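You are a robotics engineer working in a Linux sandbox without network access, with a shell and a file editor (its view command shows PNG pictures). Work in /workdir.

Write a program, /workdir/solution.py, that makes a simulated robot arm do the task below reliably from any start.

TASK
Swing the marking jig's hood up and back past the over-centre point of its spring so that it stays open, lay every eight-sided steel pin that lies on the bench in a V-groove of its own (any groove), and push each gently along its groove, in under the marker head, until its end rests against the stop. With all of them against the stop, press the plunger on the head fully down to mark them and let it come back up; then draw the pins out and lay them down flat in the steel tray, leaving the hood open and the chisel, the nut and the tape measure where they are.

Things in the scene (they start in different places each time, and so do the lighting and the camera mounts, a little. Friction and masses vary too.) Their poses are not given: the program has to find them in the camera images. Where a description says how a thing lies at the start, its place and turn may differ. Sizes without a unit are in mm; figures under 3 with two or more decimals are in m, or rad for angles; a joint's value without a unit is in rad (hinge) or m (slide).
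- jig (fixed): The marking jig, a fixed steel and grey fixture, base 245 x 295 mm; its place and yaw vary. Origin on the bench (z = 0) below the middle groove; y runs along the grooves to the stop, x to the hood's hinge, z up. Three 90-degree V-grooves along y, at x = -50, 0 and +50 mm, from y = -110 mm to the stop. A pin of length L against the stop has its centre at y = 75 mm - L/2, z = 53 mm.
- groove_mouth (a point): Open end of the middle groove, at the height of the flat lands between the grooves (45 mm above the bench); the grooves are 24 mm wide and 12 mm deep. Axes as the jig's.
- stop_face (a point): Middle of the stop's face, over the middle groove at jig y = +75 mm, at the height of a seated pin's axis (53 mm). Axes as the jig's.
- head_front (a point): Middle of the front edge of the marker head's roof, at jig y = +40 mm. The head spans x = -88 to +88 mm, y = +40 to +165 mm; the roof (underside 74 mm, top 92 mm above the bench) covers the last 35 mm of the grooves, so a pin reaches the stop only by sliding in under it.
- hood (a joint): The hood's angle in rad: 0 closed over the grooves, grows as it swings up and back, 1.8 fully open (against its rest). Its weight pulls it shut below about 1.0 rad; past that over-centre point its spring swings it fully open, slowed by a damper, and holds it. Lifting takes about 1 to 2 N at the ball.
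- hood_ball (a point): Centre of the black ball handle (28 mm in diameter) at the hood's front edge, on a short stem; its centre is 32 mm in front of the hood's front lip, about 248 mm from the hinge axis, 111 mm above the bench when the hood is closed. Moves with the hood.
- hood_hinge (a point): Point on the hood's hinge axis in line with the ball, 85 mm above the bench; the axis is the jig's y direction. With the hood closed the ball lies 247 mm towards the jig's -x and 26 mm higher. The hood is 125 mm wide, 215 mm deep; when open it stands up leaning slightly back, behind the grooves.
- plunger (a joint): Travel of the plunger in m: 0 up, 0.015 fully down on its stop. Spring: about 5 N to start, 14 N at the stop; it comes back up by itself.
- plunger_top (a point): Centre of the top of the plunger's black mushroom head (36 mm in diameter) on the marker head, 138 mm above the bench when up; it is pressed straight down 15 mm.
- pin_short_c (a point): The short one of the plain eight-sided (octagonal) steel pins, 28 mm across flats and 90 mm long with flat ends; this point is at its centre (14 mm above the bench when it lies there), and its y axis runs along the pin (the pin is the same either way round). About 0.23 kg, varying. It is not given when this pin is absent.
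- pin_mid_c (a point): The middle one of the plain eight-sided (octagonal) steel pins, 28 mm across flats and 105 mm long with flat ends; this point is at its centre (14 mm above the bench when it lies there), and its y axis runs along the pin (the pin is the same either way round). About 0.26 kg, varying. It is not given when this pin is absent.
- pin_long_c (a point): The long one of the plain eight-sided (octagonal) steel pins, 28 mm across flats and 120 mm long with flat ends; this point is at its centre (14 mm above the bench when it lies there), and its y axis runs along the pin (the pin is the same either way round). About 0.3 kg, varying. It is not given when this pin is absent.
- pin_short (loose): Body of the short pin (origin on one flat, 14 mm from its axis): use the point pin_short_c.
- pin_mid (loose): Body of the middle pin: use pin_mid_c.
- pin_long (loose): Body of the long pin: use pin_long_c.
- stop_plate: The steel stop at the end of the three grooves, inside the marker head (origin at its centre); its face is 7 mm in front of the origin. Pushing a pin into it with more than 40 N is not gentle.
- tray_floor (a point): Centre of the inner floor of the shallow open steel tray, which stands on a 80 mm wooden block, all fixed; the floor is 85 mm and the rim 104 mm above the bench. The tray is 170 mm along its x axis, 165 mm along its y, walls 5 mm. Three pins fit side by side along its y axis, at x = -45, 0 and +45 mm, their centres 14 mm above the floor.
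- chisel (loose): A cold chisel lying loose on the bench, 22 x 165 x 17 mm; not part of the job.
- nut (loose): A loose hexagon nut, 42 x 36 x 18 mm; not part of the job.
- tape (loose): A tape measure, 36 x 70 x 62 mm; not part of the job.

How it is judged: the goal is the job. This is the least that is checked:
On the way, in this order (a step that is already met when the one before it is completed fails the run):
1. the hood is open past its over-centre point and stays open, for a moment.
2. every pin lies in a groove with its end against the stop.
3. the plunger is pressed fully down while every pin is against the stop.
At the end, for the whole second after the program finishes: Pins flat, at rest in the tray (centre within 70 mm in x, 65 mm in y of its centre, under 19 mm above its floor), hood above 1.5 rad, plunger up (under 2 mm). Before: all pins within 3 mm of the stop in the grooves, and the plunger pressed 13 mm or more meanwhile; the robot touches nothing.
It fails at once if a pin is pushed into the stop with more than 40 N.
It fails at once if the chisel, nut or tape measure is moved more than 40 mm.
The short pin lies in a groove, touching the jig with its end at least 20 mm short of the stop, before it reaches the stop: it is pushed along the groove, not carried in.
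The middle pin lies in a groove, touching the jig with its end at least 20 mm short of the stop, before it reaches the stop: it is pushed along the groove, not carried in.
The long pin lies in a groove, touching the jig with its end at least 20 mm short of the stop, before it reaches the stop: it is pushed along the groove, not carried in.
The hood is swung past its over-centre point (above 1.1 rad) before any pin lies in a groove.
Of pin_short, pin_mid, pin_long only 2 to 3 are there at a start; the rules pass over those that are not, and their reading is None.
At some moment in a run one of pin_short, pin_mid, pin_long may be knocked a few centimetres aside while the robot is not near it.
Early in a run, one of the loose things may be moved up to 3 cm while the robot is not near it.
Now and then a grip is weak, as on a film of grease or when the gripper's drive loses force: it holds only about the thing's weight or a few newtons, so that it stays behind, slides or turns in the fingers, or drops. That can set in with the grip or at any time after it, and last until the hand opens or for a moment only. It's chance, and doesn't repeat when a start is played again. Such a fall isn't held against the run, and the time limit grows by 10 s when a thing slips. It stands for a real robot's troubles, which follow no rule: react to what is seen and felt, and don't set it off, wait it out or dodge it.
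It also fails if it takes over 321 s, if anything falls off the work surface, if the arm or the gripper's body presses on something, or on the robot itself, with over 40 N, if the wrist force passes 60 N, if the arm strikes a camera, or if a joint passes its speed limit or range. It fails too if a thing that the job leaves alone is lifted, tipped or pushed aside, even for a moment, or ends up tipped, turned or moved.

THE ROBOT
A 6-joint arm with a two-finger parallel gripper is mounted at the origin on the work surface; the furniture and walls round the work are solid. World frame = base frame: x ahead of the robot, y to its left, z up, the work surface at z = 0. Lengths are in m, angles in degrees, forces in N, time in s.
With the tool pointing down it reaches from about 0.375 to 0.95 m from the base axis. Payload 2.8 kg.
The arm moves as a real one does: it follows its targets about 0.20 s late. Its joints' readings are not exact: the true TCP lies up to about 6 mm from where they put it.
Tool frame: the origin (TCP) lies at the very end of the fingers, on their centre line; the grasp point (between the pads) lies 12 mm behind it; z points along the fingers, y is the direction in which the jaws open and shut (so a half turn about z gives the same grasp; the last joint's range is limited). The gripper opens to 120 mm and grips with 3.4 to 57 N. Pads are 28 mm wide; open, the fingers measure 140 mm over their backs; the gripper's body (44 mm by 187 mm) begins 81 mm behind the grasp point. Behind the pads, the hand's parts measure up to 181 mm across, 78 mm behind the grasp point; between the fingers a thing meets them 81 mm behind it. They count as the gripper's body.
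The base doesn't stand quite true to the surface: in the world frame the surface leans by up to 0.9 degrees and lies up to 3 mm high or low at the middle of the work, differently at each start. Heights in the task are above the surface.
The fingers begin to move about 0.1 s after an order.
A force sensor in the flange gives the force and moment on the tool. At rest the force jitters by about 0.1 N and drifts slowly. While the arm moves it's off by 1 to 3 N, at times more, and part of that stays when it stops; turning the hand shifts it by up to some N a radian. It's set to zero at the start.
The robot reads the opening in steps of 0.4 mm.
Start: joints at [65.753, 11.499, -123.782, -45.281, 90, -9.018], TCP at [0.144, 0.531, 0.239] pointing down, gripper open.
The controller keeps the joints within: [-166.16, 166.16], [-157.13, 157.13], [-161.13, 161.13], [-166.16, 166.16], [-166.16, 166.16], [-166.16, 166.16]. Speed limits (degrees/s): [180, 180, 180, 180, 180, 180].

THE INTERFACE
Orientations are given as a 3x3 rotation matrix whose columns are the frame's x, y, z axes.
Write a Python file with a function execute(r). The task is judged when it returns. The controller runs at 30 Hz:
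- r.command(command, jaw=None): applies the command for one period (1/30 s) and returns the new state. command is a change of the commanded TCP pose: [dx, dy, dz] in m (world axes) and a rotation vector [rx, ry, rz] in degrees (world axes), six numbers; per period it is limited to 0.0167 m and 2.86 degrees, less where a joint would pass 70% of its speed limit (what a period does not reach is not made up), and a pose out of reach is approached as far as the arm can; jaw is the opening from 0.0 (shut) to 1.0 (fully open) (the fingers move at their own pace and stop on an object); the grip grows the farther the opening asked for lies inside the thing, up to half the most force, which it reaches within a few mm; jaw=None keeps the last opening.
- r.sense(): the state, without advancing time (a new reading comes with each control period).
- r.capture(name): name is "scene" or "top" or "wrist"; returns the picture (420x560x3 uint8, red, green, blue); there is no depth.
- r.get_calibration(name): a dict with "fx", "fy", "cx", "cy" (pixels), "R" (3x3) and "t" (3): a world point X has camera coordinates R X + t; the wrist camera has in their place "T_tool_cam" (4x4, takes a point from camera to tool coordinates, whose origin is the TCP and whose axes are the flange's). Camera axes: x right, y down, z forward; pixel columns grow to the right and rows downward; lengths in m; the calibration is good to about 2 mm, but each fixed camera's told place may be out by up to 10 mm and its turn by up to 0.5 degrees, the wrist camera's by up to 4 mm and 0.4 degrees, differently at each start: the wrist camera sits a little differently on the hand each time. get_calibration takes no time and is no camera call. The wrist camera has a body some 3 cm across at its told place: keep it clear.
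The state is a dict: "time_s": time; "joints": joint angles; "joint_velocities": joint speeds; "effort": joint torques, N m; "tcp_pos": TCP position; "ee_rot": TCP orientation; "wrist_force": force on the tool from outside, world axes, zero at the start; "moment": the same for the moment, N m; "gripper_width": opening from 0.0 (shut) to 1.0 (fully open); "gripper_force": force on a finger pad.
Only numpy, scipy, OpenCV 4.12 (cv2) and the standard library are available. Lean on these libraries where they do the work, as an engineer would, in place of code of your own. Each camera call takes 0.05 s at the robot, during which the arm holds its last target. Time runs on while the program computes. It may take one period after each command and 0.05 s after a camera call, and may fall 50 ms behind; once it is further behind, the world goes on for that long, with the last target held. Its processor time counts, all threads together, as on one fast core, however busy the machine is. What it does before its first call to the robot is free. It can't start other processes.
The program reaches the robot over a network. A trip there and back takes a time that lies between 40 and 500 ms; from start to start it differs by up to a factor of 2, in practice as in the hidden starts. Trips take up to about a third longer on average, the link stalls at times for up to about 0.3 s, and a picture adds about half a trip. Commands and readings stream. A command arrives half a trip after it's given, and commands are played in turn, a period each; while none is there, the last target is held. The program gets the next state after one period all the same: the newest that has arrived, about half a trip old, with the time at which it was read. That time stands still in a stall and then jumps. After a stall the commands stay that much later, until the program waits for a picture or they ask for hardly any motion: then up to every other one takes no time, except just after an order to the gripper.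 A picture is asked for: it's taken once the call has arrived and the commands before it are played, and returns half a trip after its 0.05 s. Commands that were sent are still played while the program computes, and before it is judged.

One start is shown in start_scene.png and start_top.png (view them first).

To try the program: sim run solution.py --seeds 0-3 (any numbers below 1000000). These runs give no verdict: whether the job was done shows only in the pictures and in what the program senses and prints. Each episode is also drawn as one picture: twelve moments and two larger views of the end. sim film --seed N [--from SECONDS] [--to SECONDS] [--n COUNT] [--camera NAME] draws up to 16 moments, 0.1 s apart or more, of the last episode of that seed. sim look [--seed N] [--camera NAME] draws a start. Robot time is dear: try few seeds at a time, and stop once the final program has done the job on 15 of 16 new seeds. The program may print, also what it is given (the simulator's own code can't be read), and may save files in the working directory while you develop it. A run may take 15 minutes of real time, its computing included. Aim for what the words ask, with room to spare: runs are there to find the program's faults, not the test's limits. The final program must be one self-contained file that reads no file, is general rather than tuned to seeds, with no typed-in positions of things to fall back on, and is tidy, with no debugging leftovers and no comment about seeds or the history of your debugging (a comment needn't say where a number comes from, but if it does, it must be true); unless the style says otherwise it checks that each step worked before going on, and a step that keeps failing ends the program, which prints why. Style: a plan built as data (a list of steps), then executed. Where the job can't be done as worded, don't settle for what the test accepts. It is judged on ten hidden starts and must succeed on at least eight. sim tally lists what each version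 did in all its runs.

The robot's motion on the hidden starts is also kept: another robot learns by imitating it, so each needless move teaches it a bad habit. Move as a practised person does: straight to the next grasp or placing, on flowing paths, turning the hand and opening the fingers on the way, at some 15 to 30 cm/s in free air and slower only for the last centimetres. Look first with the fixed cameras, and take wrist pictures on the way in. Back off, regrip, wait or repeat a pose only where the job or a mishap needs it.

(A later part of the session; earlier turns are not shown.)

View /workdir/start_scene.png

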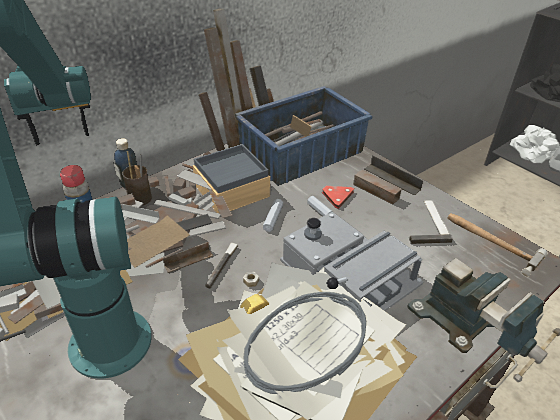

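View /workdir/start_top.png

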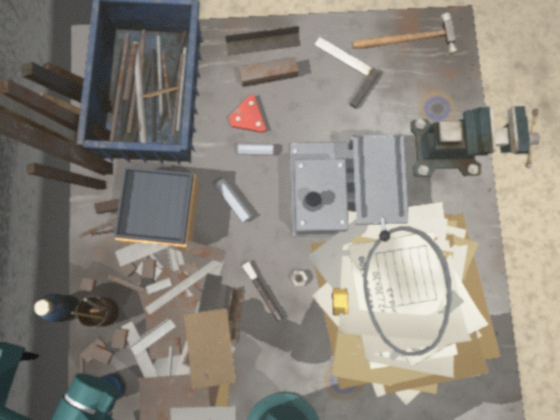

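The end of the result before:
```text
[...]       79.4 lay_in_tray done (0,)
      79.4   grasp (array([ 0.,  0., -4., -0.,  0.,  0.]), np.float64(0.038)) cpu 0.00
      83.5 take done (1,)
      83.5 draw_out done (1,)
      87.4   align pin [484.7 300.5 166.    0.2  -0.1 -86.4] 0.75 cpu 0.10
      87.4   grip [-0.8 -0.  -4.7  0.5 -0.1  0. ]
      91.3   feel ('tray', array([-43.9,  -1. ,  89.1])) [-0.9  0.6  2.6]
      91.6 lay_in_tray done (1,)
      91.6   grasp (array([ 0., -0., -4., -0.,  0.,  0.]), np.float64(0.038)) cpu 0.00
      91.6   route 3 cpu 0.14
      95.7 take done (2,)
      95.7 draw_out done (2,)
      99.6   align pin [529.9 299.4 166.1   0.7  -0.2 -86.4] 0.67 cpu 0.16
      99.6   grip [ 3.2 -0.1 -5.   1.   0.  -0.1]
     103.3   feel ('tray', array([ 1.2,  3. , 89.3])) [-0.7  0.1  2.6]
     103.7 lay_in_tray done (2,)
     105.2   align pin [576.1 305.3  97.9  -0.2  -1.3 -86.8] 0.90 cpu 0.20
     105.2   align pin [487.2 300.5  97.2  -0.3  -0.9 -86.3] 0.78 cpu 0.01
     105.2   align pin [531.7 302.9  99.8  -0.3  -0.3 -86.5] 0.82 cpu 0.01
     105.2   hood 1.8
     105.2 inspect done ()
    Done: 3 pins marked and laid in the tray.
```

```bash
cd /workdir/dev && python3 bump.py 13 41.5 43.5 2; echo; python3 bump.py 3 62.3 64 2; python3 show.py 14 20 106
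```

View /workdir/pics/z.png

```text
41.51 [ 587.7 -183.9   45.6] [ -0.2 -15.6 -94.1] F [2.9 0.  0.8] M [ 1.1  1.4 -2.1] w 29 g 0 
41.58 [ 588.5 -184.    45.6] [ -0.1 -15.5 -94.2] F [3.5 1.4 0.2] M [ 3.4 -0.2 -1.3] w 36 g 0 
41.64 [ 589.1 -184.1   46. ] [ -0.  -15.6 -94.2] F [5.8 1.  1.6] M [ 2.2 -1.2 -1.2] w 37 g 0 
41.71 [ 588.5 -184.    45.5] [ -0.1 -15.6 -94.2] F [4.3 0.7 0.1] M [ 2.5 -0.5 -1.3] w 38 g 0 
41.77 [ 588.9 -184.1   46. ] [ -0.1 -15.6 -94.2] F [4.5 1.2 0.6] M [ 2.4 -0.5 -1.2] w 38 g 0 
41.84 [ 588.6 -184.    45.7] [ -0.1 -15.6 -94.2] F [4.5 1.  0. ] M [ 2.3 -0.4 -1.4] w 38 g 0 
41.91 [ 588.8 -184.    45.8] [ -0.1 -15.6 -94.2] F [4.8 2.  1. ] M [ 2.6 -0.6 -1.2] w 38 g 0 
41.98 [ 588.8 -184.1   45.8] [ -0.1 -15.6 -94.2] F [4.8 1.8 0.8] M [ 2.5 -0.5 -1.4] w 38 g 0 
42.04 [ 588.7 -183.8   45.6] [ -0.1 -15.5 -94.2] F [5.1 1.5 0.7] M [ 2.4 -0.5 -1.5] w 38 g 0 
42.11 [ 589.  -182.4   44.9] [ -0.1 -15.1 -94. ] F [5.7 2.8 1. ] M [ 3.1 -1.1 -1.2] w 38 g 0 
42.17 [ 588.9 -182.6   43.9] [ -0.1 -14.  -93.8] F [-0.4 10.6 13.5] M [18.3 14.1 -5.9] w 38 g 6 
42.24 [ 589.  -182.7   43.3] [ -0.  -12.3 -93.7] F [-6.2 22.7 25.7] M [ 40.6  30.6 -10.8] w 38 g 12 
42.31 [ 587.9 -192.8   44. ] [ -0.4 -12.1 -93.6] F [ 4.3 -2.3  1.4] M [-3.1  0.7 -1.4] w 38 g 0 
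42.38 [ 586.7 -200.5   42.9] [ -0.3 -10.1 -93.9] F [1.7 8.9 7.8] M [18.5  6.1 -3.8] w 38 g 4 
42.44 [ 585.6 -209.3   43.1] [ -0.5  -9.1 -93.8] F [5.4 0.8 1.4] M [ 1.  -0.1 -1.4] w 38 g 0 
42.51 [ 584.4 -218.7   43.8] [ -0.5  -8.3 -94.3] F [ 4.2 -2.9 -0.2] M [-1.8  0.  -1.3] w 38 g 0 
42.58 [ 585.4 -216.1   44.2] [ -0.4  -8.4 -94.2] F [4.8 0.3 0. ] M [ 1.6 -0.5 -1.2] w 38 g 0 
42.64 [ 587.8 -208.8   46.6] [ -0.3 -10.2 -94.3] F [ 4.6 -1.7  0.4] M [-0.1  0.3 -1.6] w 38 g 0 
42.71 [ 591.6 -196.6   49.2] [  0.1 -11.8 -93.9] F [3.6 1.2 1.7] M [-1.3  2.6 -1.3] w 38 g 1 
42.77 [ 591.4 -189.4   48.1] [  0.  -12.6 -93.8] F [4.4 2.4 0.1] M [ 2.7 -0.5 -1.4] w 38 g 0 
42.84 [ 591.5 -185.9   48. ] [  0.1 -13.3 -93.8] F [5.1 1.3 0.9] M [ 2.7 -0.7 -1.4] w 38 g 0 
42.91 [ 590.8 -184.5   47.3] [  0.1 -13.6 -93.8] F [4.8 1.4 0.3] M [ 2.2 -0.3 -1.4] w 38 g 0 
42.98 [ 590.1 -183.7   46.6] [  0.  -13.8 -93.9] F [4.6 0.5 0.4] M [ 2.2 -0.4 -1.3] w 38 g 0 
43.04 [ 589.6 -183.3   46.2] [ -0.  -13.9 -93.9] F [5.  0.8 0.4] M [ 2.2 -0.5 -1.4] w 38 g 0 
43.11 [ 589.2 -183.    46.1] [ -0.1 -13.9 -93.9] F [ 4.9  0.7 -0. ] M [ 2.  -0.6 -1.5] w 38 g 0 
43.17 [ 588.3 -182.4   45.9] [ -0.2 -13.9 -93.8] F [ 4.7  1.2 -1.1] M [ 2.4 -0.5 -1.2] w 38 g 0 
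43.24 [ 587.4 -182.    49.6] [ -0.3 -13.9 -93.8] F [ 4.1  1.4 -0.9] M [ 2.2 -0.4 -1.2] w 38 g 0 
43.31 [ 588.  -182.    57.8] [ -0.3 -14.  -93.8] F [ 4.9  0.8 -0.5] M [ 2.4 -0.4 -1.4] w 38 g 0 
43.38 [ 588.9 -182.2   68.4] [ -0.1 -14.  -93.8] F [ 4.4 -0.3 -0.7] M [ 2.1 -0.6 -1.2] w 38 g 0 
43.44 [ 589.2 -182.3   79.5] [ -0.1 -14.  -93.8] F [ 4.4  0.4 -0.7] M [ 2.1 -0.5 -1.3] w 38 g 0 

62.33 [ 580.5 -147.4  137.9] [  0.3  -0.  -88.6] F [-2.1 -1.3 -1.5] M [-0.2  0.4 -0.2] w 38 g 0 
62.41 [ 587.1 -156.8  126.7] [  0.2   0.  -88.6] F [-1.4 -1.9 -0.9] M [-0.7 -0.1 -0.1] w 38 g 0 
62.48 [ 591.5 -163.1  116.7] [  0.2   0.  -88.6] F [-0.8 -2.3  0. ] M [-0.6 -0.1 -0.1] w 38 g 0 
62.54 [ 594.2 -167.1  106.7] [  0.2   0.  -88.6] F [-0.6 -2.8 -0.2] M [-0.6 -0.  -0.1] w 38 g 0 
62.61 [ 595.6 -169.2   97.5] [  0.1   0.1 -88.6] F [-1.1 -1.6  0.2] M [-0.5  0.1 -0. ] w 38 g 0 
62.67 [ 596.3 -170.3   89.3] [  0.1   0.1 -88.6] F [-0.9 -1.6 -0.6] M [-0.2  0.3 -0.1] w 38 g 0 
62.73 [ 597.4 -170.9   85.8] [  0.4   0.  -88.4] F [-35.8  11.6  45.7] M [35.7 71.8  4.6] w 38 g 23 
62.81 [ 599.5 -173.4   79. ] [  0.5  -0.2 -88.6] F [ 2.2 -4.5 -0.1] M [-3.  -1.4 -0. ] w 38 g 0 
62.88 [ 597.6 -172.2   71.5] [  0.1   0.1 -88.6] F [ 0.4  0.6 -0.6] M [ 1.1 -0.9 -0.1] w 38 g 0 
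62.94 [ 597.3 -173.1   68.4] [  0.1  -0.  -88.6] F [-1.3 -1.4 -2. ] M [-0.6  0.5 -0.1] w 38 g 0 
63.01 [ 597.7 -172.8   70.4] [  0.2  -0.  -88.6] F [-1.9 -1.8 -2. ] M [ 0.1  0.  -0.1] w 38 g 0 
63.08 [ 599.4 -173.8   78.5] [  0.5  -0.2 -88.6] F [-1.8 -2.2 -0.1] M [-0.4  0.4 -0. ] w 38 g 0 
63.13 [ 600.5 -174.2   84.2] [  0.7  -0.3 -88.6] F [-1.1 -1.6  0.7] M [-0.3  0.1 -0.2] w 38 g 0 
63.20 [ 599.8 -173.7   86.7] [  0.6  -0.2 -88.6] F [-0.4 -1.7 -0.2] M [-0.2  0.   0. ] w 38 g 0 
63.27 [ 598.2 -173.1   87.1] [  0.4  -0.1 -88.6] F [-1.  -1.4 -0.2] M [-0.2  0.3 -0.1] w 38 g 0 
63.34 [ 597.2 -172.7   87.1] [  0.3  -0.1 -88.6] F [-1.1 -1.5 -1.2] M [-0.1  0.4 -0.1] w 38 g 0 
63.41 [ 596.9 -172.4   87.2] [  0.3  -0.  -88.6] F [-0.5 -1.6 -0.6] M [-0.2  0.2 -0. ] w 38 g 0 
63.47 [ 596.6 -172.1   87.2] [  0.2   0.  -88.6] F [-1.2 -1.5 -0.9] M [ 0.   0.2 -0.1] w 38 g 0 
63.54 [ 596.3 -172.1   87.5] [  0.2   0.  -88.6] F [-0.9 -1.6 -1.4] M [-0.3  0.2  0. ] w 38 g 0 
63.61 [ 595.9 -171.8   88.7] [  0.1   0.1 -88.6] F [-1.2 -1.7 -1.2] M [-0.1  0.2 -0.2] w 38 g 0 
63.67 [ 595.5 -171.7   92. ] [  0.1   0.1 -88.6] F [-0.9 -2.2 -1.2] M [-0.2  0.3 -0. ] w 38 g 0 
63.73 [ 595.4 -171.6   97.1] [  0.1   0.1 -88.6] F [-0.5 -1.5 -1.3] M [ 0.1  0.2 -0.1] w 38 g 0 
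63.80 [ 595.2 -171.5  105.2] [  0.1   0.1 -88.6] F [-0.8 -0.6 -0.9] M [-0.1  0.2 -0. ] w 38 g 0 J110
63.88 [ 594.8 -171.2  116. ] [  0.1   0.1 -88.6] F [-1.  -1.4 -1.3] M [-0.2  0.3 -0.1] w 38 g 0 
63.94 [ 594.2 -170.2  125.9] [  0.1   0.1 -88.5] F [-0.8 -1.1 -1.6] M [-0.2  0.2  0. ] w 38 g 0
```

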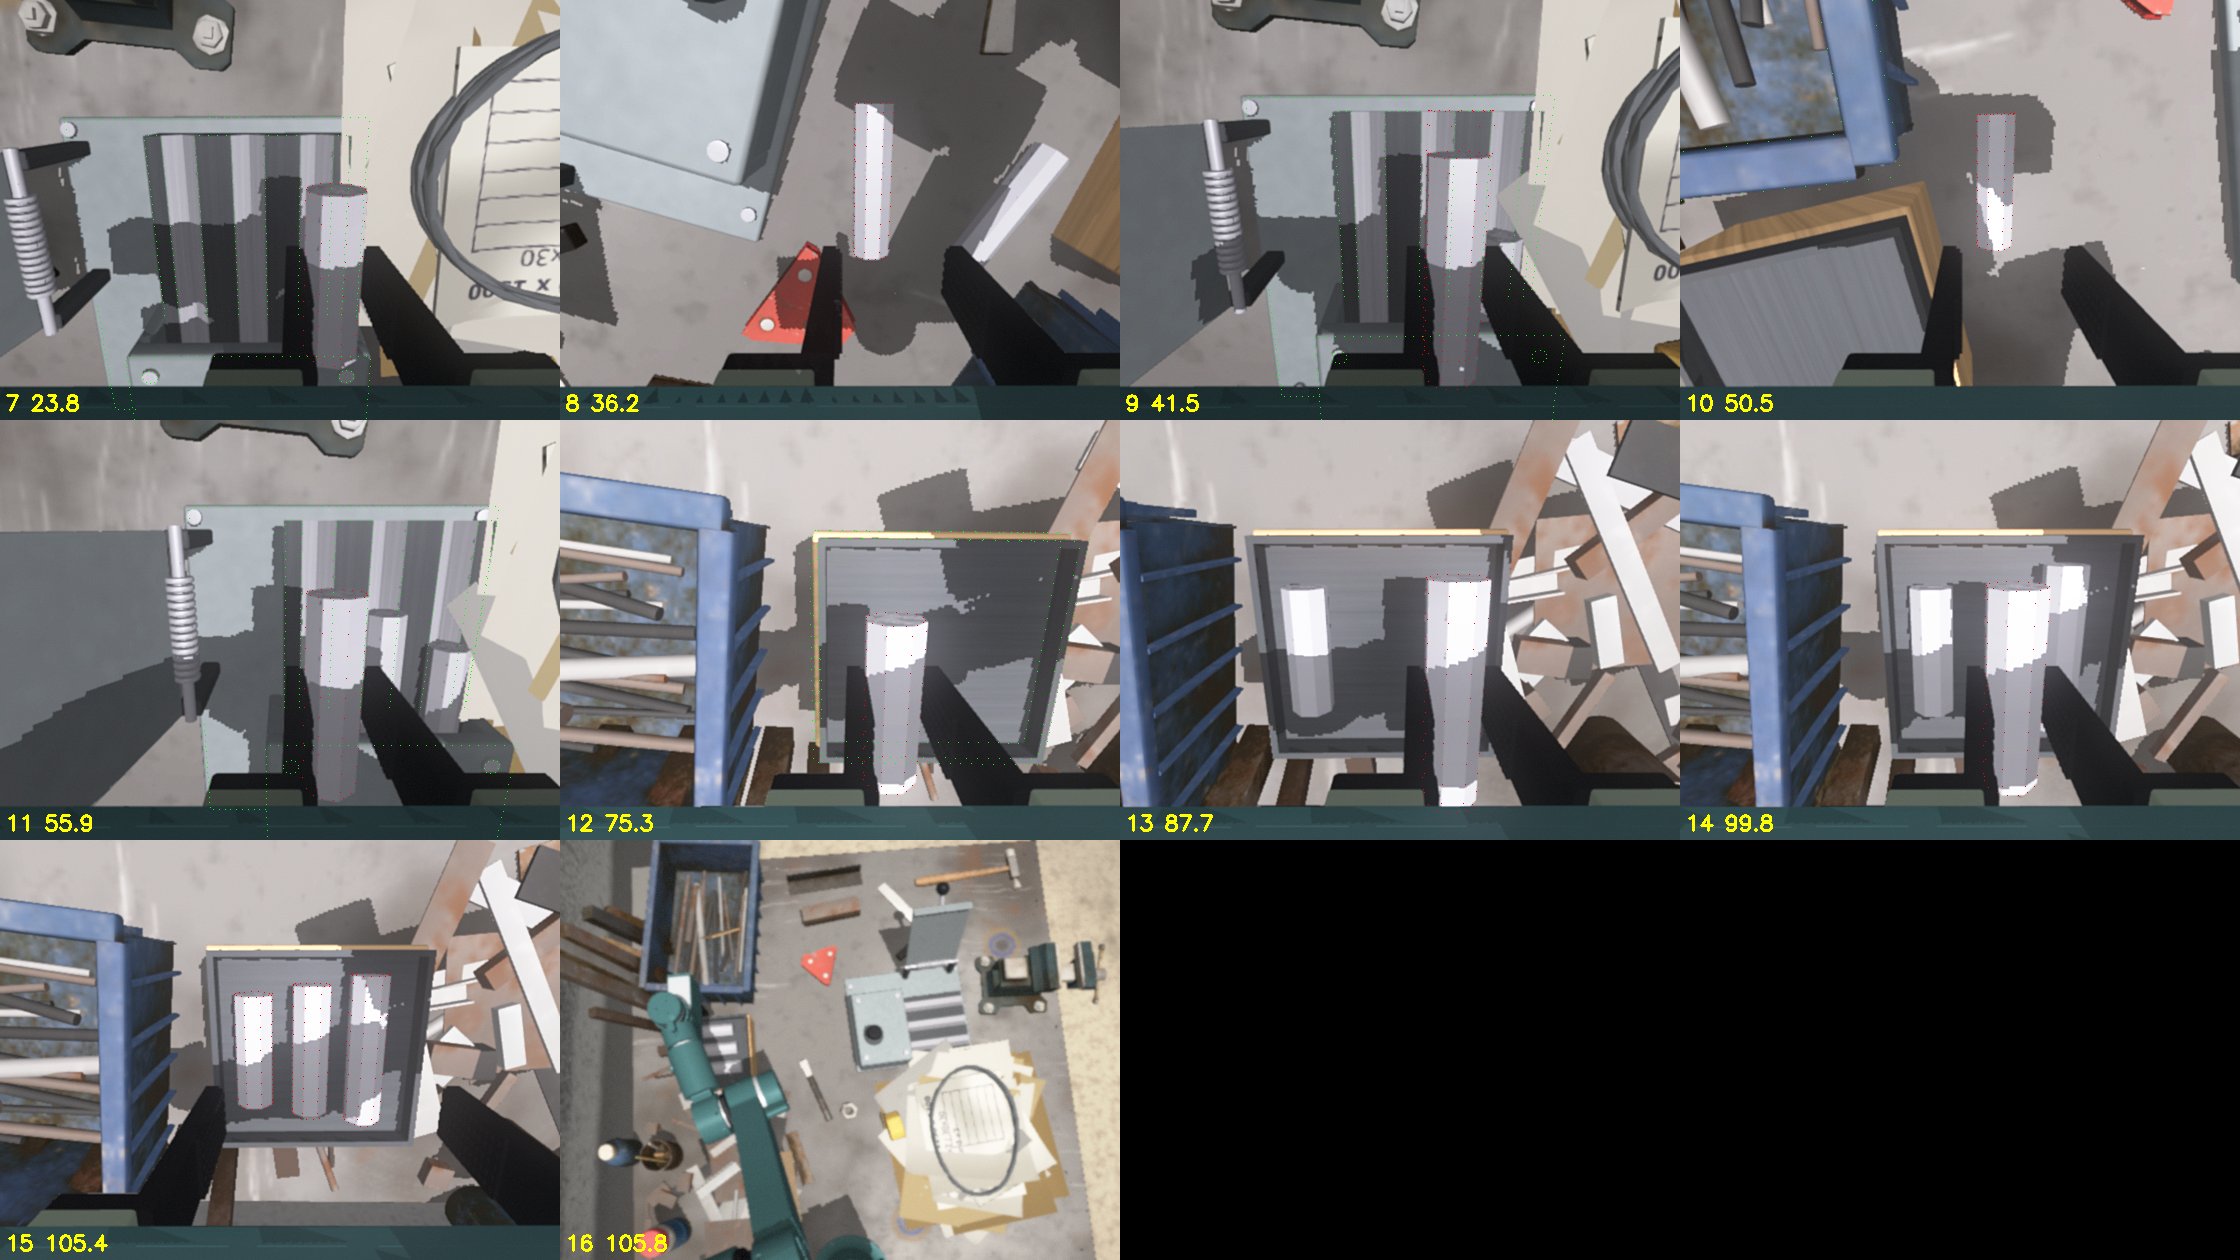

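```bash
cd /workdir/dev && cat util.py; cat > t5.py <<'E'
import sys
exec(open('p1_vision.py').read()+open('p2_task.py').read())
import pickle
from util import save,grid
np.set_printoptions(precision=1,suppress=True,linewidth=200)
ims=[]
for seed,name,t0 in ((14,'TRAY',0),(8,'TRAY',0),(1,'TRAY',0),(3,'pin',47)):
    L=pickle.load(open('../data/r%s.pkl'%seed,'rb')); P=L['pics']
    for i,cam,n,l,T in L['ev']:
        if n==name and P[i][0]=='wrist' and P[i][3]['time_s']>t0:
            im=cv2.resize(P[i][1],None,fx=2,fy=2,interpolation=cv2.INTER_CUBIC)
            v=View(P[i][1],P[i][2],cam); e=pin_edges(l) if n=='pin' else globals()[n]
            for u in v.project(apply(T,e.points[e.visible(local(T,v.eye)[None])[0]])):
                cv2.circle(im,tuple((u*2+1).astype(int).tolist()),1,(255,0,0),-1)
            ims.append(im); break
save('z',grid(ims,2))
E
python3 t5.py; grep -h "tray'\|TRAY\|grip" ../data/r8.log ../data/r1.log; head -40 ../data/r3.log | cut -c1-150
```

View /workdir/pics/z.png

```text
import pickle,cv2,numpy as np
def load(i): return pickle.load(open('/workdir/data/s%d.pkl'%i,'rb'))
def proj(c,P):
    P=np.asarray(P,float); q=P@c['R'].T+c['t']
    return np.stack([c['fx']*q[...,0]/q[...,2]+c['cx'],c['fy']*q[...,1]/q[...,2]+c['cy']],-1)
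def back(c,uv,z):
    d=c['R'].T@np.array([(uv[0]-c['cx'])/c['fx'],(uv[1]-c['cy'])/c['fy'],1]); o=-c['R'].T@c['t']
    return o+d*(z-o[2])/d[2]
def ortho(im,c,x0,x1,y0,y1,z,res):
    xs=np.arange(x1,x0,-res); ys=np.arange(y1,y0,-res)
    X,Y=np.meshgrid(xs,ys,indexing='ij')
    uv=proj(c,np.stack([X,Y,np.full_like(X,z)],-1)).astype(np.float32)
    return cv2.remap(im,uv[...,0],uv[...,1],cv2.INTER_CUBIC)
def save(n,im): cv2.imwrite('/workdir/pics/'+n+'.png',np.ascontiguousarray(im[:,:,::-1]))
def grid(ims,n):
    ims=list(ims)
    while len(ims)%n: ims.append(np.zeros_like(ims[0]))
    return np.vstack([np.hstack(ims[i:i+n]) for i in range(0,len(ims),n)])
       0.0   align TRAY [534.8 295.1   0.   -0.   -0.   -2.3] 0.83 cpu 0.02
      17.6   grip [ 0.   0.  -2.2 -0.2 -1.2  0. ]
      32.0   grip [-0.1  0.1 -6.6 -0.3  0.   0.1]
      46.7   grip [ 0.4  0.  -4.6  0.4  0.4  0.1]
      66.0   grip [-2.3 -0.  -4.8  0.1 -0.5 -0.1]
      66.0   align TRAY [535.9 299.8  -3.9  -0.2   0.3  -2.3] 0.89 cpu 0.04
      68.4   feel ('tray', array([48.1, -2.1, 95.5])) [2.9 6.9 2.5]
      76.2   grip [-9.8 -0.1 -6.6  0.2 -0.6 -0.1]
      78.2   feel ('tray', array([-44.7,  -9.7,  94.9])) [3.2 6.1 3.1]
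      85.9   grip [-2.7 -0.  -1.6 -0.1  0.5 -0. ]
      88.1   feel ('tray', array([ 1.2, -2.6, 98.7])) [3.3 6.1 2.5]
       0.0   align TRAY [509.5 339.2   0.    0.   -0.   -1.7] 0.78 cpu 0.02
      23.5   grip [-1.6 -0.  -4.5 -0.  -0.9 -0.1]
      40.0   grip [-0.7  0.2 -2.9 -0.6 -1.3  0.1]
      59.1   grip [-6.3  0.  -5.   0.  -0.6  0. ]
      59.1   align TRAY [518.4 326.4  -3.8   0.1   0.9  -1.6] 0.82 cpu 0.04
      61.7   feel ('tray', array([31.5, -6.1, 94.8])) [-5.3  4.7  5.1]
      69.9   grip [-0.1 -0.2 -5.9 -0.2 -0.7 -0.1]
      72.1   feel ('tray', array([-28.7,  -0.1,  94.5])) [-5.   4.9  3.9]
seed 3: ran (94.58 s, 7.45 s of it while the program computed)
  peaks (forces smoothed over 0.04 s; joint_speed as a share of its limit): {'wrist_N': 40.01, 'joint_speed': 0.31}
  printed:
    run_1799218489025
       0.0   align SHUT_JIG [ 555.4 -207.9   -0.    -0.    -0.     1.4] 0.78 cpu 0.75
       0.0   align TRAY [408.7 195.7   0.   -0.   -0.   -5.6] 0.78 cpu 0.03
       0.0   align CRATE [650.6 208.4   0.    0.   -0.   -3.3] 0.86 cpu 0.02
       0.0 init 3 cpu 1.27
       4.9   align SHUT_JIG [ 549.7 -199.7   -6.6   -0.1   -0.5    1.5] 0.72 cpu 0.22
       4.9 survey_jig done ()
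      10.6   hood 1.46
      10.6 open_hood done ()
      13.1   pins 1 0.84 [587.2  32.9  10.    0.   -0.2 177.8] 90 cpu 0.12
      13.1   grasp (array([ -0.,   0.,  -4.,   0.,   0., 180.]), np.float64(0.042)) cpu 0.00
      15.3 take done (0,)
      18.0   align pin [ 600.  -214.6  133.1    1.1   -0.2  -88.4] 0.70 cpu 0.24
      18.0   grip [ 0.7 -0.2 -5.7  0.6  0.1 -0. ]
      18.0   align OPEN_JIG [ 550.  -198.7   -4.9   -0.    -0.5    1.4] 0.44 cpu 0.01
      20.3   feel [ 50.  -15.3  48.1] [-5.8 -0.9  3.7]
      20.7 lay_in_groove done (0,)
      24.1   feel [ 50.3 -29.2  50.3] [ 0.1 -9.9 -2.2]
      24.1 push_to_stop done (0,)
      26.8   pins 1 0.77 [652.5 101.1  11.9  -0.    0.  146.8] 120 cpu 0.24
      26.8   grasp (array([ -0.,  -0.,  -4.,   0.,   0., 180.]), np.float64(0.042)) cpu 0.00
      29.1 take done (1,)
      31.9   align pin [ 501.2 -230.2  132.8    0.9    0.1  -88.6] 0.75 cpu 0.59
      31.9   grip [-0.7  0.1 -4.   0.4 -0.2  0.1]
      31.9   align OPEN_JIG [ 549.6 -198.7   -5.8   -0.1   -0.5    1.3] 0.55 cpu 0.02
      34.2   feel [-49.7 -32.2  50. ] [-4.3 -1.   1.7]
      34.6 lay_in_groove done (1,)
      38.1   feel [-49.7 -58.6  50.3] [-1.  -9.7 -2.4]
      38.1 push_to_stop done (1,)
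      41.2   align CRATE [648.3 213.1  -6.6  -0.   -0.5  -3.3] 0.58 cpu 0.36
      41.2   pins 1 0.72 [676.2 164.5  11.3   0.   -0.  158.6] 105 cpu 0.05
      41.2   grasp (array([-16.,  42.,  -4.,   5.,   0., 180.]), np.float64(0.12)) cpu 0.47
      44.6 take done (2,)
      44.6   route 3 cpu 0.17
      47.6   align pin [ 550.4 -217.7  136.7   -0.1   -0.5  -88.7] 0.28 cpu 0.58
      47.6   align pin [ 550.9 -226.7  128.6    2.2  -18.6  -88.8] 0.36 cpu 0.67
      47.6   grip [-16.    0.   -0.2   0.    0.    0. ]
```

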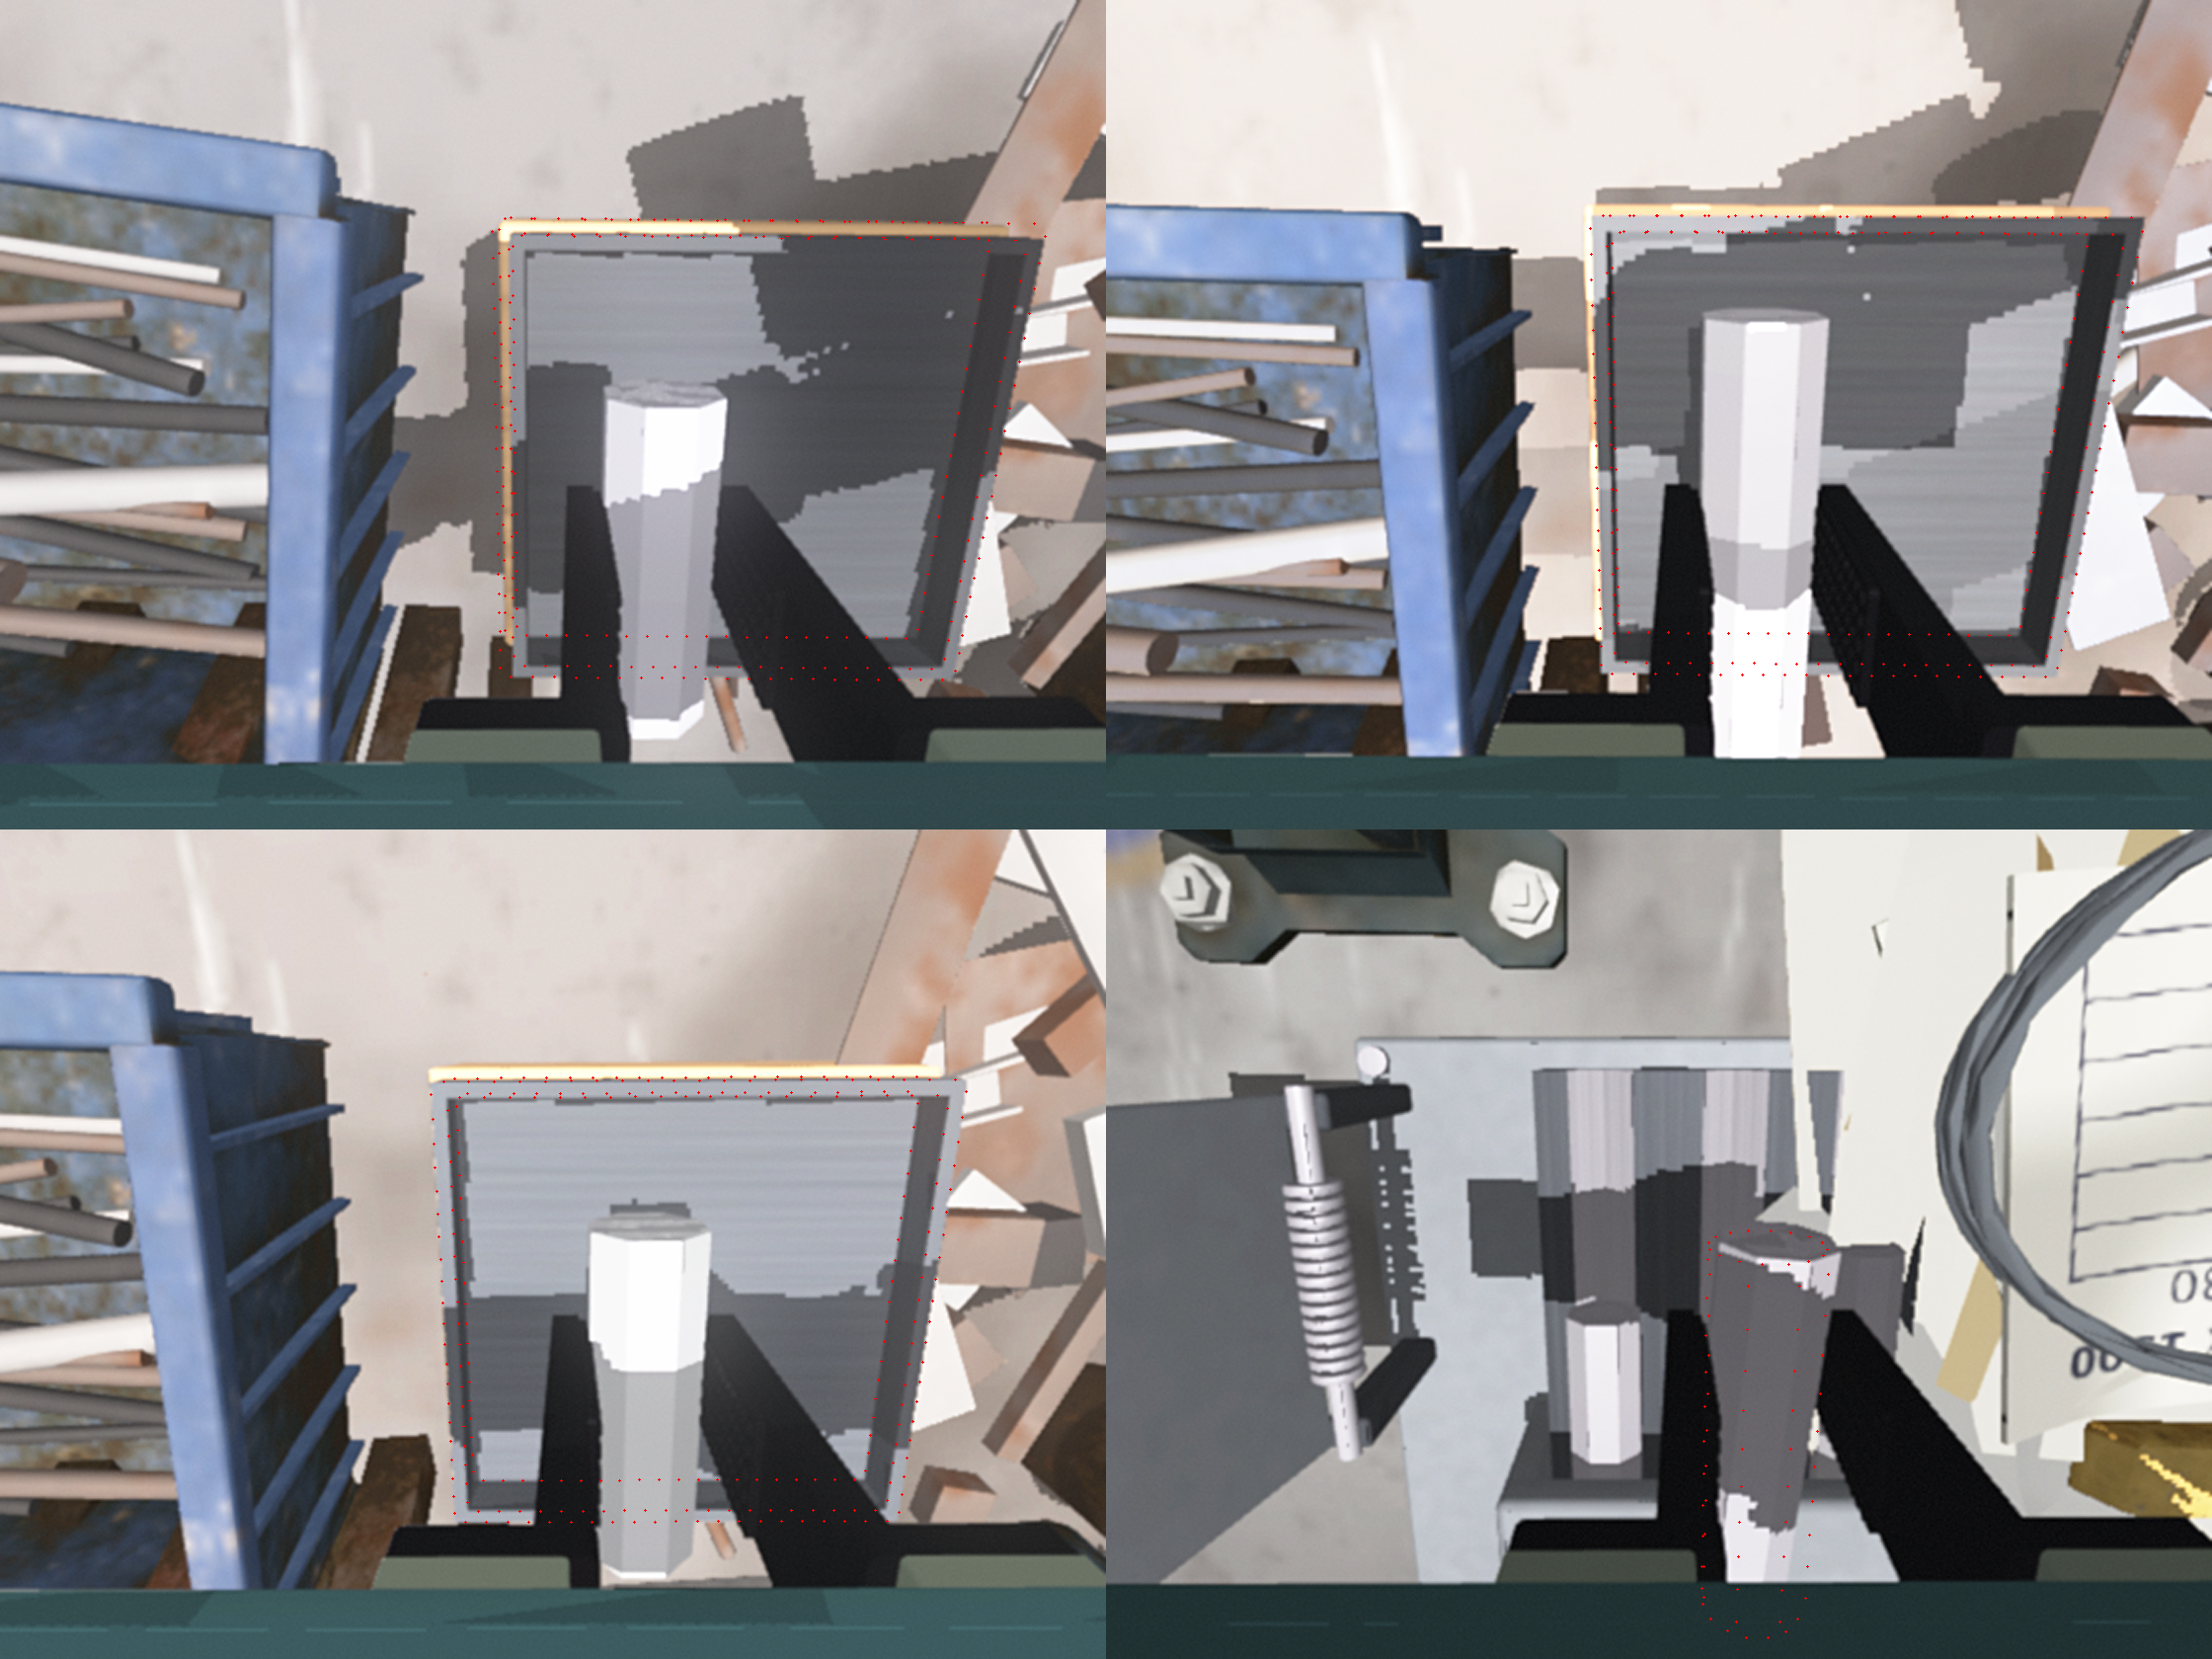

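```bash
cd /workdir/dev && cat > t6.py <<'E'
exec(open('p1_vision.py').read()+open('p2_task.py').read())
import pickle
np.set_printoptions(precision=2,suppress=True,linewidth=200)
for seed in (8,1):
    L=pickle.load(open('../data/r%s.pkl'%seed,'rb')); P=L['pics']
    T0=[(i,cam,T) for i,cam,n,l,T in L['ev'] if n=='TRAY' and P[i][0]=='wrist'][0][2]
    cams={i:cam for i,cam,n,l,T in L['ev'] if n=='pin' and i>=[i for i,cam,n,l,T in L['ev'] if n=='TRAY' and P[i][0]=='wrist'][0]}
    for i,cam in cams.items():
        v=View(P[i][1],P[i][2],cam); T=fit([v],TRAY,T0,(2,2,2,.2,.2,.5))
        out=[]
        for nm,f in (('y-',lambda a:line((-80,-a,80),(80,-a,80))),('x+',lambda a:line((a,-80,80),(a,80,80))),('x-',lambda a:line((-a,-80,80),(-a,80,80)))):
            A=np.arange(84,100,.5); s=np.array([v.match(Edges([f(a)],4*MM),T[None],1.5)[0] for a in A])
            out.append((nm,[(float(A[k]),round(float(s[k]),1)) for k in range(1,len(A)-1) if s[k]>.4 and s[k]>=s[k-1] and s[k]>s[k+1]]))
        print(seed,i,out)
E
python3 t6.py; cat t_top.py | head -40
```

```text
8 10 [('y-', [(86.5, 0.9)]), ('x+', [(87.0, 0.9), (90.0, 0.9)]), ('x-', [(89.5, 0.5), (95.5, 1.0)])]
8 11 [('y-', [(86.0, 0.9), (87.0, 0.8), (94.0, 0.4)]), ('x+', [(88.5, 0.5), (91.0, 1.0), (97.5, 0.5)]), ('x-', [(86.0, 0.7), (91.5, 0.6)])]
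8 12 [('y-', [(86.5, 0.9)]), ('x+', [(86.0, 0.9), (92.0, 0.8)]), ('x-', [(91.0, 0.8), (97.0, 0.7)])]
8 13 [('y-', [(86.5, 1.0)]), ('x+', [(85.5, 0.6), (91.0, 0.6)]), ('x-', [(89.5, 0.9), (95.0, 0.8)])]
1 10 [('y-', [(86.0, 1.0), (88.0, 0.7)]), ('x+', [(89.5, 0.9)]), ('x-', [(93.5, 0.9), (99.0, 0.8)])]
1 11 [('y-', [(86.5, 0.7)]), ('x+', [(89.5, 0.9), (95.5, 0.9)]), ('x-', [(87.5, 0.6), (93.5, 0.6)])]
1 12 [('y-', [(86.5, 0.8)]), ('x+', [(88.5, 0.9), (94.0, 0.9)]), ('x-', [(86.5, 1.0), (92.0, 0.8)])]
from p1_vision import *
from util import load,save,grid
import time
def fixed(im,c): return View(im,c,np.linalg.inv(pose(c['t'],c['R'])))
def draw(im,v,edges,T,col,k=2):
    P=edges.points[edges.visible(local(T,v.eye)[None])[0]]
    for u in v.project(apply(T,P)): cv2.circle(im,tuple(np.clip((u+.5)*k,-99,9999).astype(int).tolist()),1,col,-1)
if __name__=='__main__':
  ims=[]
  for i in range(56):
    d=load(i); t0=time.process_time(); v=fixed(d['top'],d['ctop'])
    J,s=find_jig(v); t1=time.process_time(); Tr,s2=find_tray(v); t2=time.process_time()
    free=lambda c: box_distance(PIN_AREA,c)<0 and box_distance(BASE_BOX,local(J,c*(1,1,0)))>.01 and box_distance(TRAY_BOX,local(Tr,c))>.01
    P=find_plain_pins(v,free)
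    print(i,round(s2,2),len(P),end=' | ')
    im=cv2.resize(d['top'],None,fx=2,fy=2); draw(im,v,SHUT_JIG,J,(255,0,0)); draw(im,v,TRAY,Tr,(0,255,0))
    for p in P: draw(im,v,pin_edges(PIN_LENGTHS[1]),p,(0,0,255))
    ims.append(im[200:600,200:860])
  save('z',grid(ims[:12],3))
```

```bash
cd /workdir/dev && cat > e1.py <<'E'
from ed import *
v('''TRAY_BOX = mm((-91, -89, 0), (91, 89, 104))
TRAY_SOLIDS = [mm((-91, -89, 0), (91, 89, 80)),''','''TRAY_BOX = mm((-89, -86.5, 0), (89, 86.5, 104))
TRAY_SOLIDS = [mm((-89, -86.5, 0), (89, 86.5, 80)),''')
v('''rectangle(-80, 80, -77.5, 77.5, 85), rectangle(-85, 85, -82.5, 82.5, 80)], 8 * MM, TRAY_SOLIDS)''',
'''rectangle(-80, 80, -77.5, 77.5, 85), rectangle(-85, 85, -82.5, 82.5, 80),
              rectangle(-89, 89, -86.5, 86.5, 80)], 8 * MM, TRAY_SOLIDS)''')
v('CRATE_BOX = mm((0, 0, 0), (385, 260, 156))','CRATE_BOX = mm((-2, -2, 0), (385, 260, 156))')
v('''    T = fit([view], edges, guesses[view.match(edges, guesses, 5).argmax()], spread)
    return T, view.match(edges, T[None], 2.5)[0]
''','''    poses = np.array([fit([view], edges, T, spread) for T in guesses[np.argsort(-view.match(edges, guesses, 5))[:3]]])
    matches = view.match(edges, poses, 2.5)
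    return poses[matches.argmax()], matches.max()
''')
v('''def nudges(x=(0,), y=(0,), z=(0,), pitch=(0,), yaw=(0,)):''','''def nudges(x=(0,), y=(0,), z=(0,), roll=(0,), pitch=(0,), yaw=(0,)):''')
v('''np.meshgrid(x, y, z, pitch, yaw, indexing="ij"), -1).reshape(-1, 5)''','''np.meshgrid(x, y, z, roll, pitch, yaw, indexing="ij"), -1).reshape(-1, 6)''')
v('turn("yz", grid[:, 3:])','turn("xyz", grid[:, 3:])')
v('''def span(limit, step):''','''def chain(first, second):
    """Every pose of one stack followed by every pose of another."""
    return (first[:, None] @ second).reshape(-1, 4, 4)


def span(limit, step):''')
v('''def sweep(view, centre, radius):''','''def best_sighting(views, length, guesses, spread):
    """The best of the guessed poses of a pin, refined."""
    T = guesses[pin_score(views, length, guesses, 4.0).argmax()]
    T = fit(views, pin_edges(length), T, spread)
    return Sighting(pin_score(views, length, T[None], 2.5)[0], T, length)


def find_held_pin(view, pads, expected, length):
    """A pin in the fingers: most likely where expected, else slid along or turned between the pads."""
    offset = np.linalg.inv(pads) @ expected @ nudges(roll=span(15, 15))
    best = Sighting(0.25, expected, length)
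    for moves in (nudges(span(3, 1.5), z=span(4, 2)), nudges(span(24, 1.5), z=span(4, 2)),
                  chain(nudges(z=span(6, 3), pitch=span(90, 4)), nudges(span(15, 3)))):
        guesses = pads @ chain(moves, offset if len(moves) < 100 else offset[1:2])
        sighting = best_sighting([view], length, guesses, (3, 0.5, 2, 5, 3, 0.3))
        if sighting.score > best.score + 0.1:
            best = sighting
        if best.score > 0.5:
            break
    return best.pose


def sweep(view, centre, radius):''')
E
python3 e1.py; cat > t7.py <<'E'
exec(open('p1_vision.py').read()+open('p2_task.py').read())
import pickle,time
np.set_printoptions(precision=1,suppress=True,linewidth=200)
def desc(T): return np.r_[T[:3,3]*1e3,Rotation.from_matrix(T[:3,:3]).as_euler('xyz',degrees=True)]
bs=best_sighting
def best_sighting(*a):
    r=bs(*a); print('%.2f'%r.score,end=' '); return r
for seed in (14,8,1,3,13,31):
    L=pickle.load(open('../data/r%s.pkl'%seed,'rb')); P=L['pics']; done=set()
    for i,cam,n,l,T in L['ev']:
        s=P[i][3]; w=s['gripper_width']*.12
        if P[i][0]!='wrist': continue
        hand=pose(s['tcp_pos'],s['ee_rot']); v=View(P[i][1],P[i][2],cam)
        for b in hand_boxes(w): v.cover(apply(hand,box_corners(b)))
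        if n=='TRAY':
            for dz in (0,3,-3):
              T2,m=align(v,TRAY,shifted(T,UP*dz*MM)@pose(mm(dz,dz,0))@nudges(span(14, 2), span(14, 2), span(4, 2)), (4, 4, 3, 0.3, 0.3, 1)); print('   tray',desc(T2),round(m,2))
        if n=='pin' and .025<w<.033 and i not in done:
            done.add(i)
            pads=hand@pose((0,0,-.004))@FACE_DOWN
            exp=pads@pose(mm(-16 if (seed,l)==(3,.105) else 0,0,0))
            t=time.process_time(); r=find_held_pin(v,pads,exp,l)
            print(seed,i,l,desc(np.linalg.inv(hand)@r@FACE_DOWN),'%.2f'%(time.process_time()-t))
E
python3 t7.py; python3 t_top.py
```

```text
0.77 14 7 0.09 [ -0.6   0.2  -4.6 -10.9  -0.1  -0. ] 0.33
0.33 0.31 0.32 14 9 0.12 [-0.  0. -4.  0.  0.  0.] 0.30
0.40 0.43 0.28 14 11 0.105 [ -0.4   0.3  -4.8 -11.1   0.1   0. ] 0.52
0.51 14 12 0.09 [-3.3 -0.3 -5.1 -0.3  0.2  0.1] 0.34
   tray [524.6 306.6  -4.3  -0.4  -0.    3.6] 0.78
   tray [524.9 306.7  -3.8  -0.4   0.1   3.6] 0.78
   tray [524.7 306.6  -4.2  -0.4   0.    3.6] 0.78
0.71 14 13 0.12 [-1.2 -0.1 -4.5  0.8 -1.1  0.1] 0.13
0.63 14 14 0.105 [ 3.2 -0.1 -5.   1.   0.  -0.1] 0.12
0.43 0.43 0.44 8 5 0.12 [ 0.   0.  -2.3 -0.3 -1.3  0.1] 0.47
0.50 0.50 0.50 8 7 0.09 [-0.1  0.1 -6.5 -0.6  0.1  0.1] 0.54
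0.45 0.45 0.45 8 9 0.105 [ 0.4 -0.  -4.6  0.6  0.4  0.1] 0.50
0.75 8 10 0.12 [-2.2 -0.2 -5.7  0.3 -0.6 -0.1] 0.35
   tray [535.9 299.9  -3.9  -0.2   0.3  -2.3] 0.85
   tray [535.9 299.9  -3.9  -0.2   0.3  -2.4] 0.85
   tray [535.9 299.9  -3.9  -0.2   0.3  -2.4] 0.85
0.34 0.82 8 11 0.09 [-10.1   0.   -5.5   0.5  -0.5  -0.1] 0.14
0.84 8 12 0.105 [-2.8  0.1 -0.9 -0.4  0.5 -0. ] 0.13
0.78 1 7 0.09 [-1.6 -0.  -4.4 -0.  -1.  -0.1] 0.13
0.80 1 9 0.12 [-0.6  0.2 -3.7 -1.1 -1.5  0.2] 0.13
0.61 1 10 0.09 [-3.8 -0.2 -6.3  0.1 -0.2 -0.1] 0.13
   tray [518.5 326.4  -3.7   0.1   0.9  -1.6] 0.81
   tray [518.4 326.8  -3.8   0.1   0.9  -1.7] 0.81
   tray [518.5 326.7  -3.8   0.1   0.9  -1.7] 0.81
0.75 1 11 0.12 [-0.1 -0.1 -5.9 -0.5 -0.7 -0.1] 0.13
0.38 0.38 0.39 3 5 0.09 [ 0.7 -0.2 -5.6  0.5  0.1 -0. ] 0.21
0.74 3 7 0.12 [-0.7  0.1 -4.   0.4 -0.2  0.1] 0.34
0.31 0.26 0.33 3 9 0.105 [-16.   0.  -4.   0.   0.   0.] 0.20
0.45 0.45 0.45 13 7 0.09 [-0.6 -0.  -2.2  0.4 -1.1  0. ] 0.20
0.30 0.56 13 9 0.105 [17.9  0.1 -1.  -1.4 -2.7  0. ] 0.35
0.70 31 5 0.09 [-0.2 -0.1 -5.9  0.7 -0.4  0. ] 0.08
0.70 31 7 0.105 [ 0.3 -0.  -4.9  0.1  0.3  0.1] 0.08
0 0.72 1 | 1 0.78 1 | 2 0.69 2 | 3 0.82 3 | 4 0.8 2 | 5 0.84 2 | 6 0.82 2 | 7 0.8 2 | 8 0.83 3 | 9 0.81 3 | 10 0.8 2 | 11 0.72 3 | 12 0.82 2 | 13 0.8 2 | 14 0.81 2 | 15 0.83 2 | 16 0.84 3 | 17 0.81 3 | 18 0.77 2 | 19 0.8 2 | 20 0.7 3 | 21 0.83 2 | 22 0.81 2 | 23 0.76 2 | 24 0.82 2 | 25 0.79 3 | 26 0.78 2 | 27 0.81 3 | 28 0.8 2 | 29 0.82 2 | 30 0.76 3 | 31 0.82 3 | 32 0.79 2 | 33 0.8 2 | 34 0.81 2 | 35 0.79 2 | 36 0.83 3 | 37 0.81 2 | 38 0.79 3 | 39 0.82 2 | 40 0.8 2 | 41 0.82 3 | 42 0.78 3 | 43 0.84 3 | 44 0.74 1 | 45 0.74 2 | 46 0.81 3 | 47 0.8 2 | 48 0.78 2 | 49 0.79 2 | 50 0.71 3 | 51 0.8 3 | 52 0.76 2 | 53 0.8 2 | 54 0.82 1 | 55 0.8 2 |
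```

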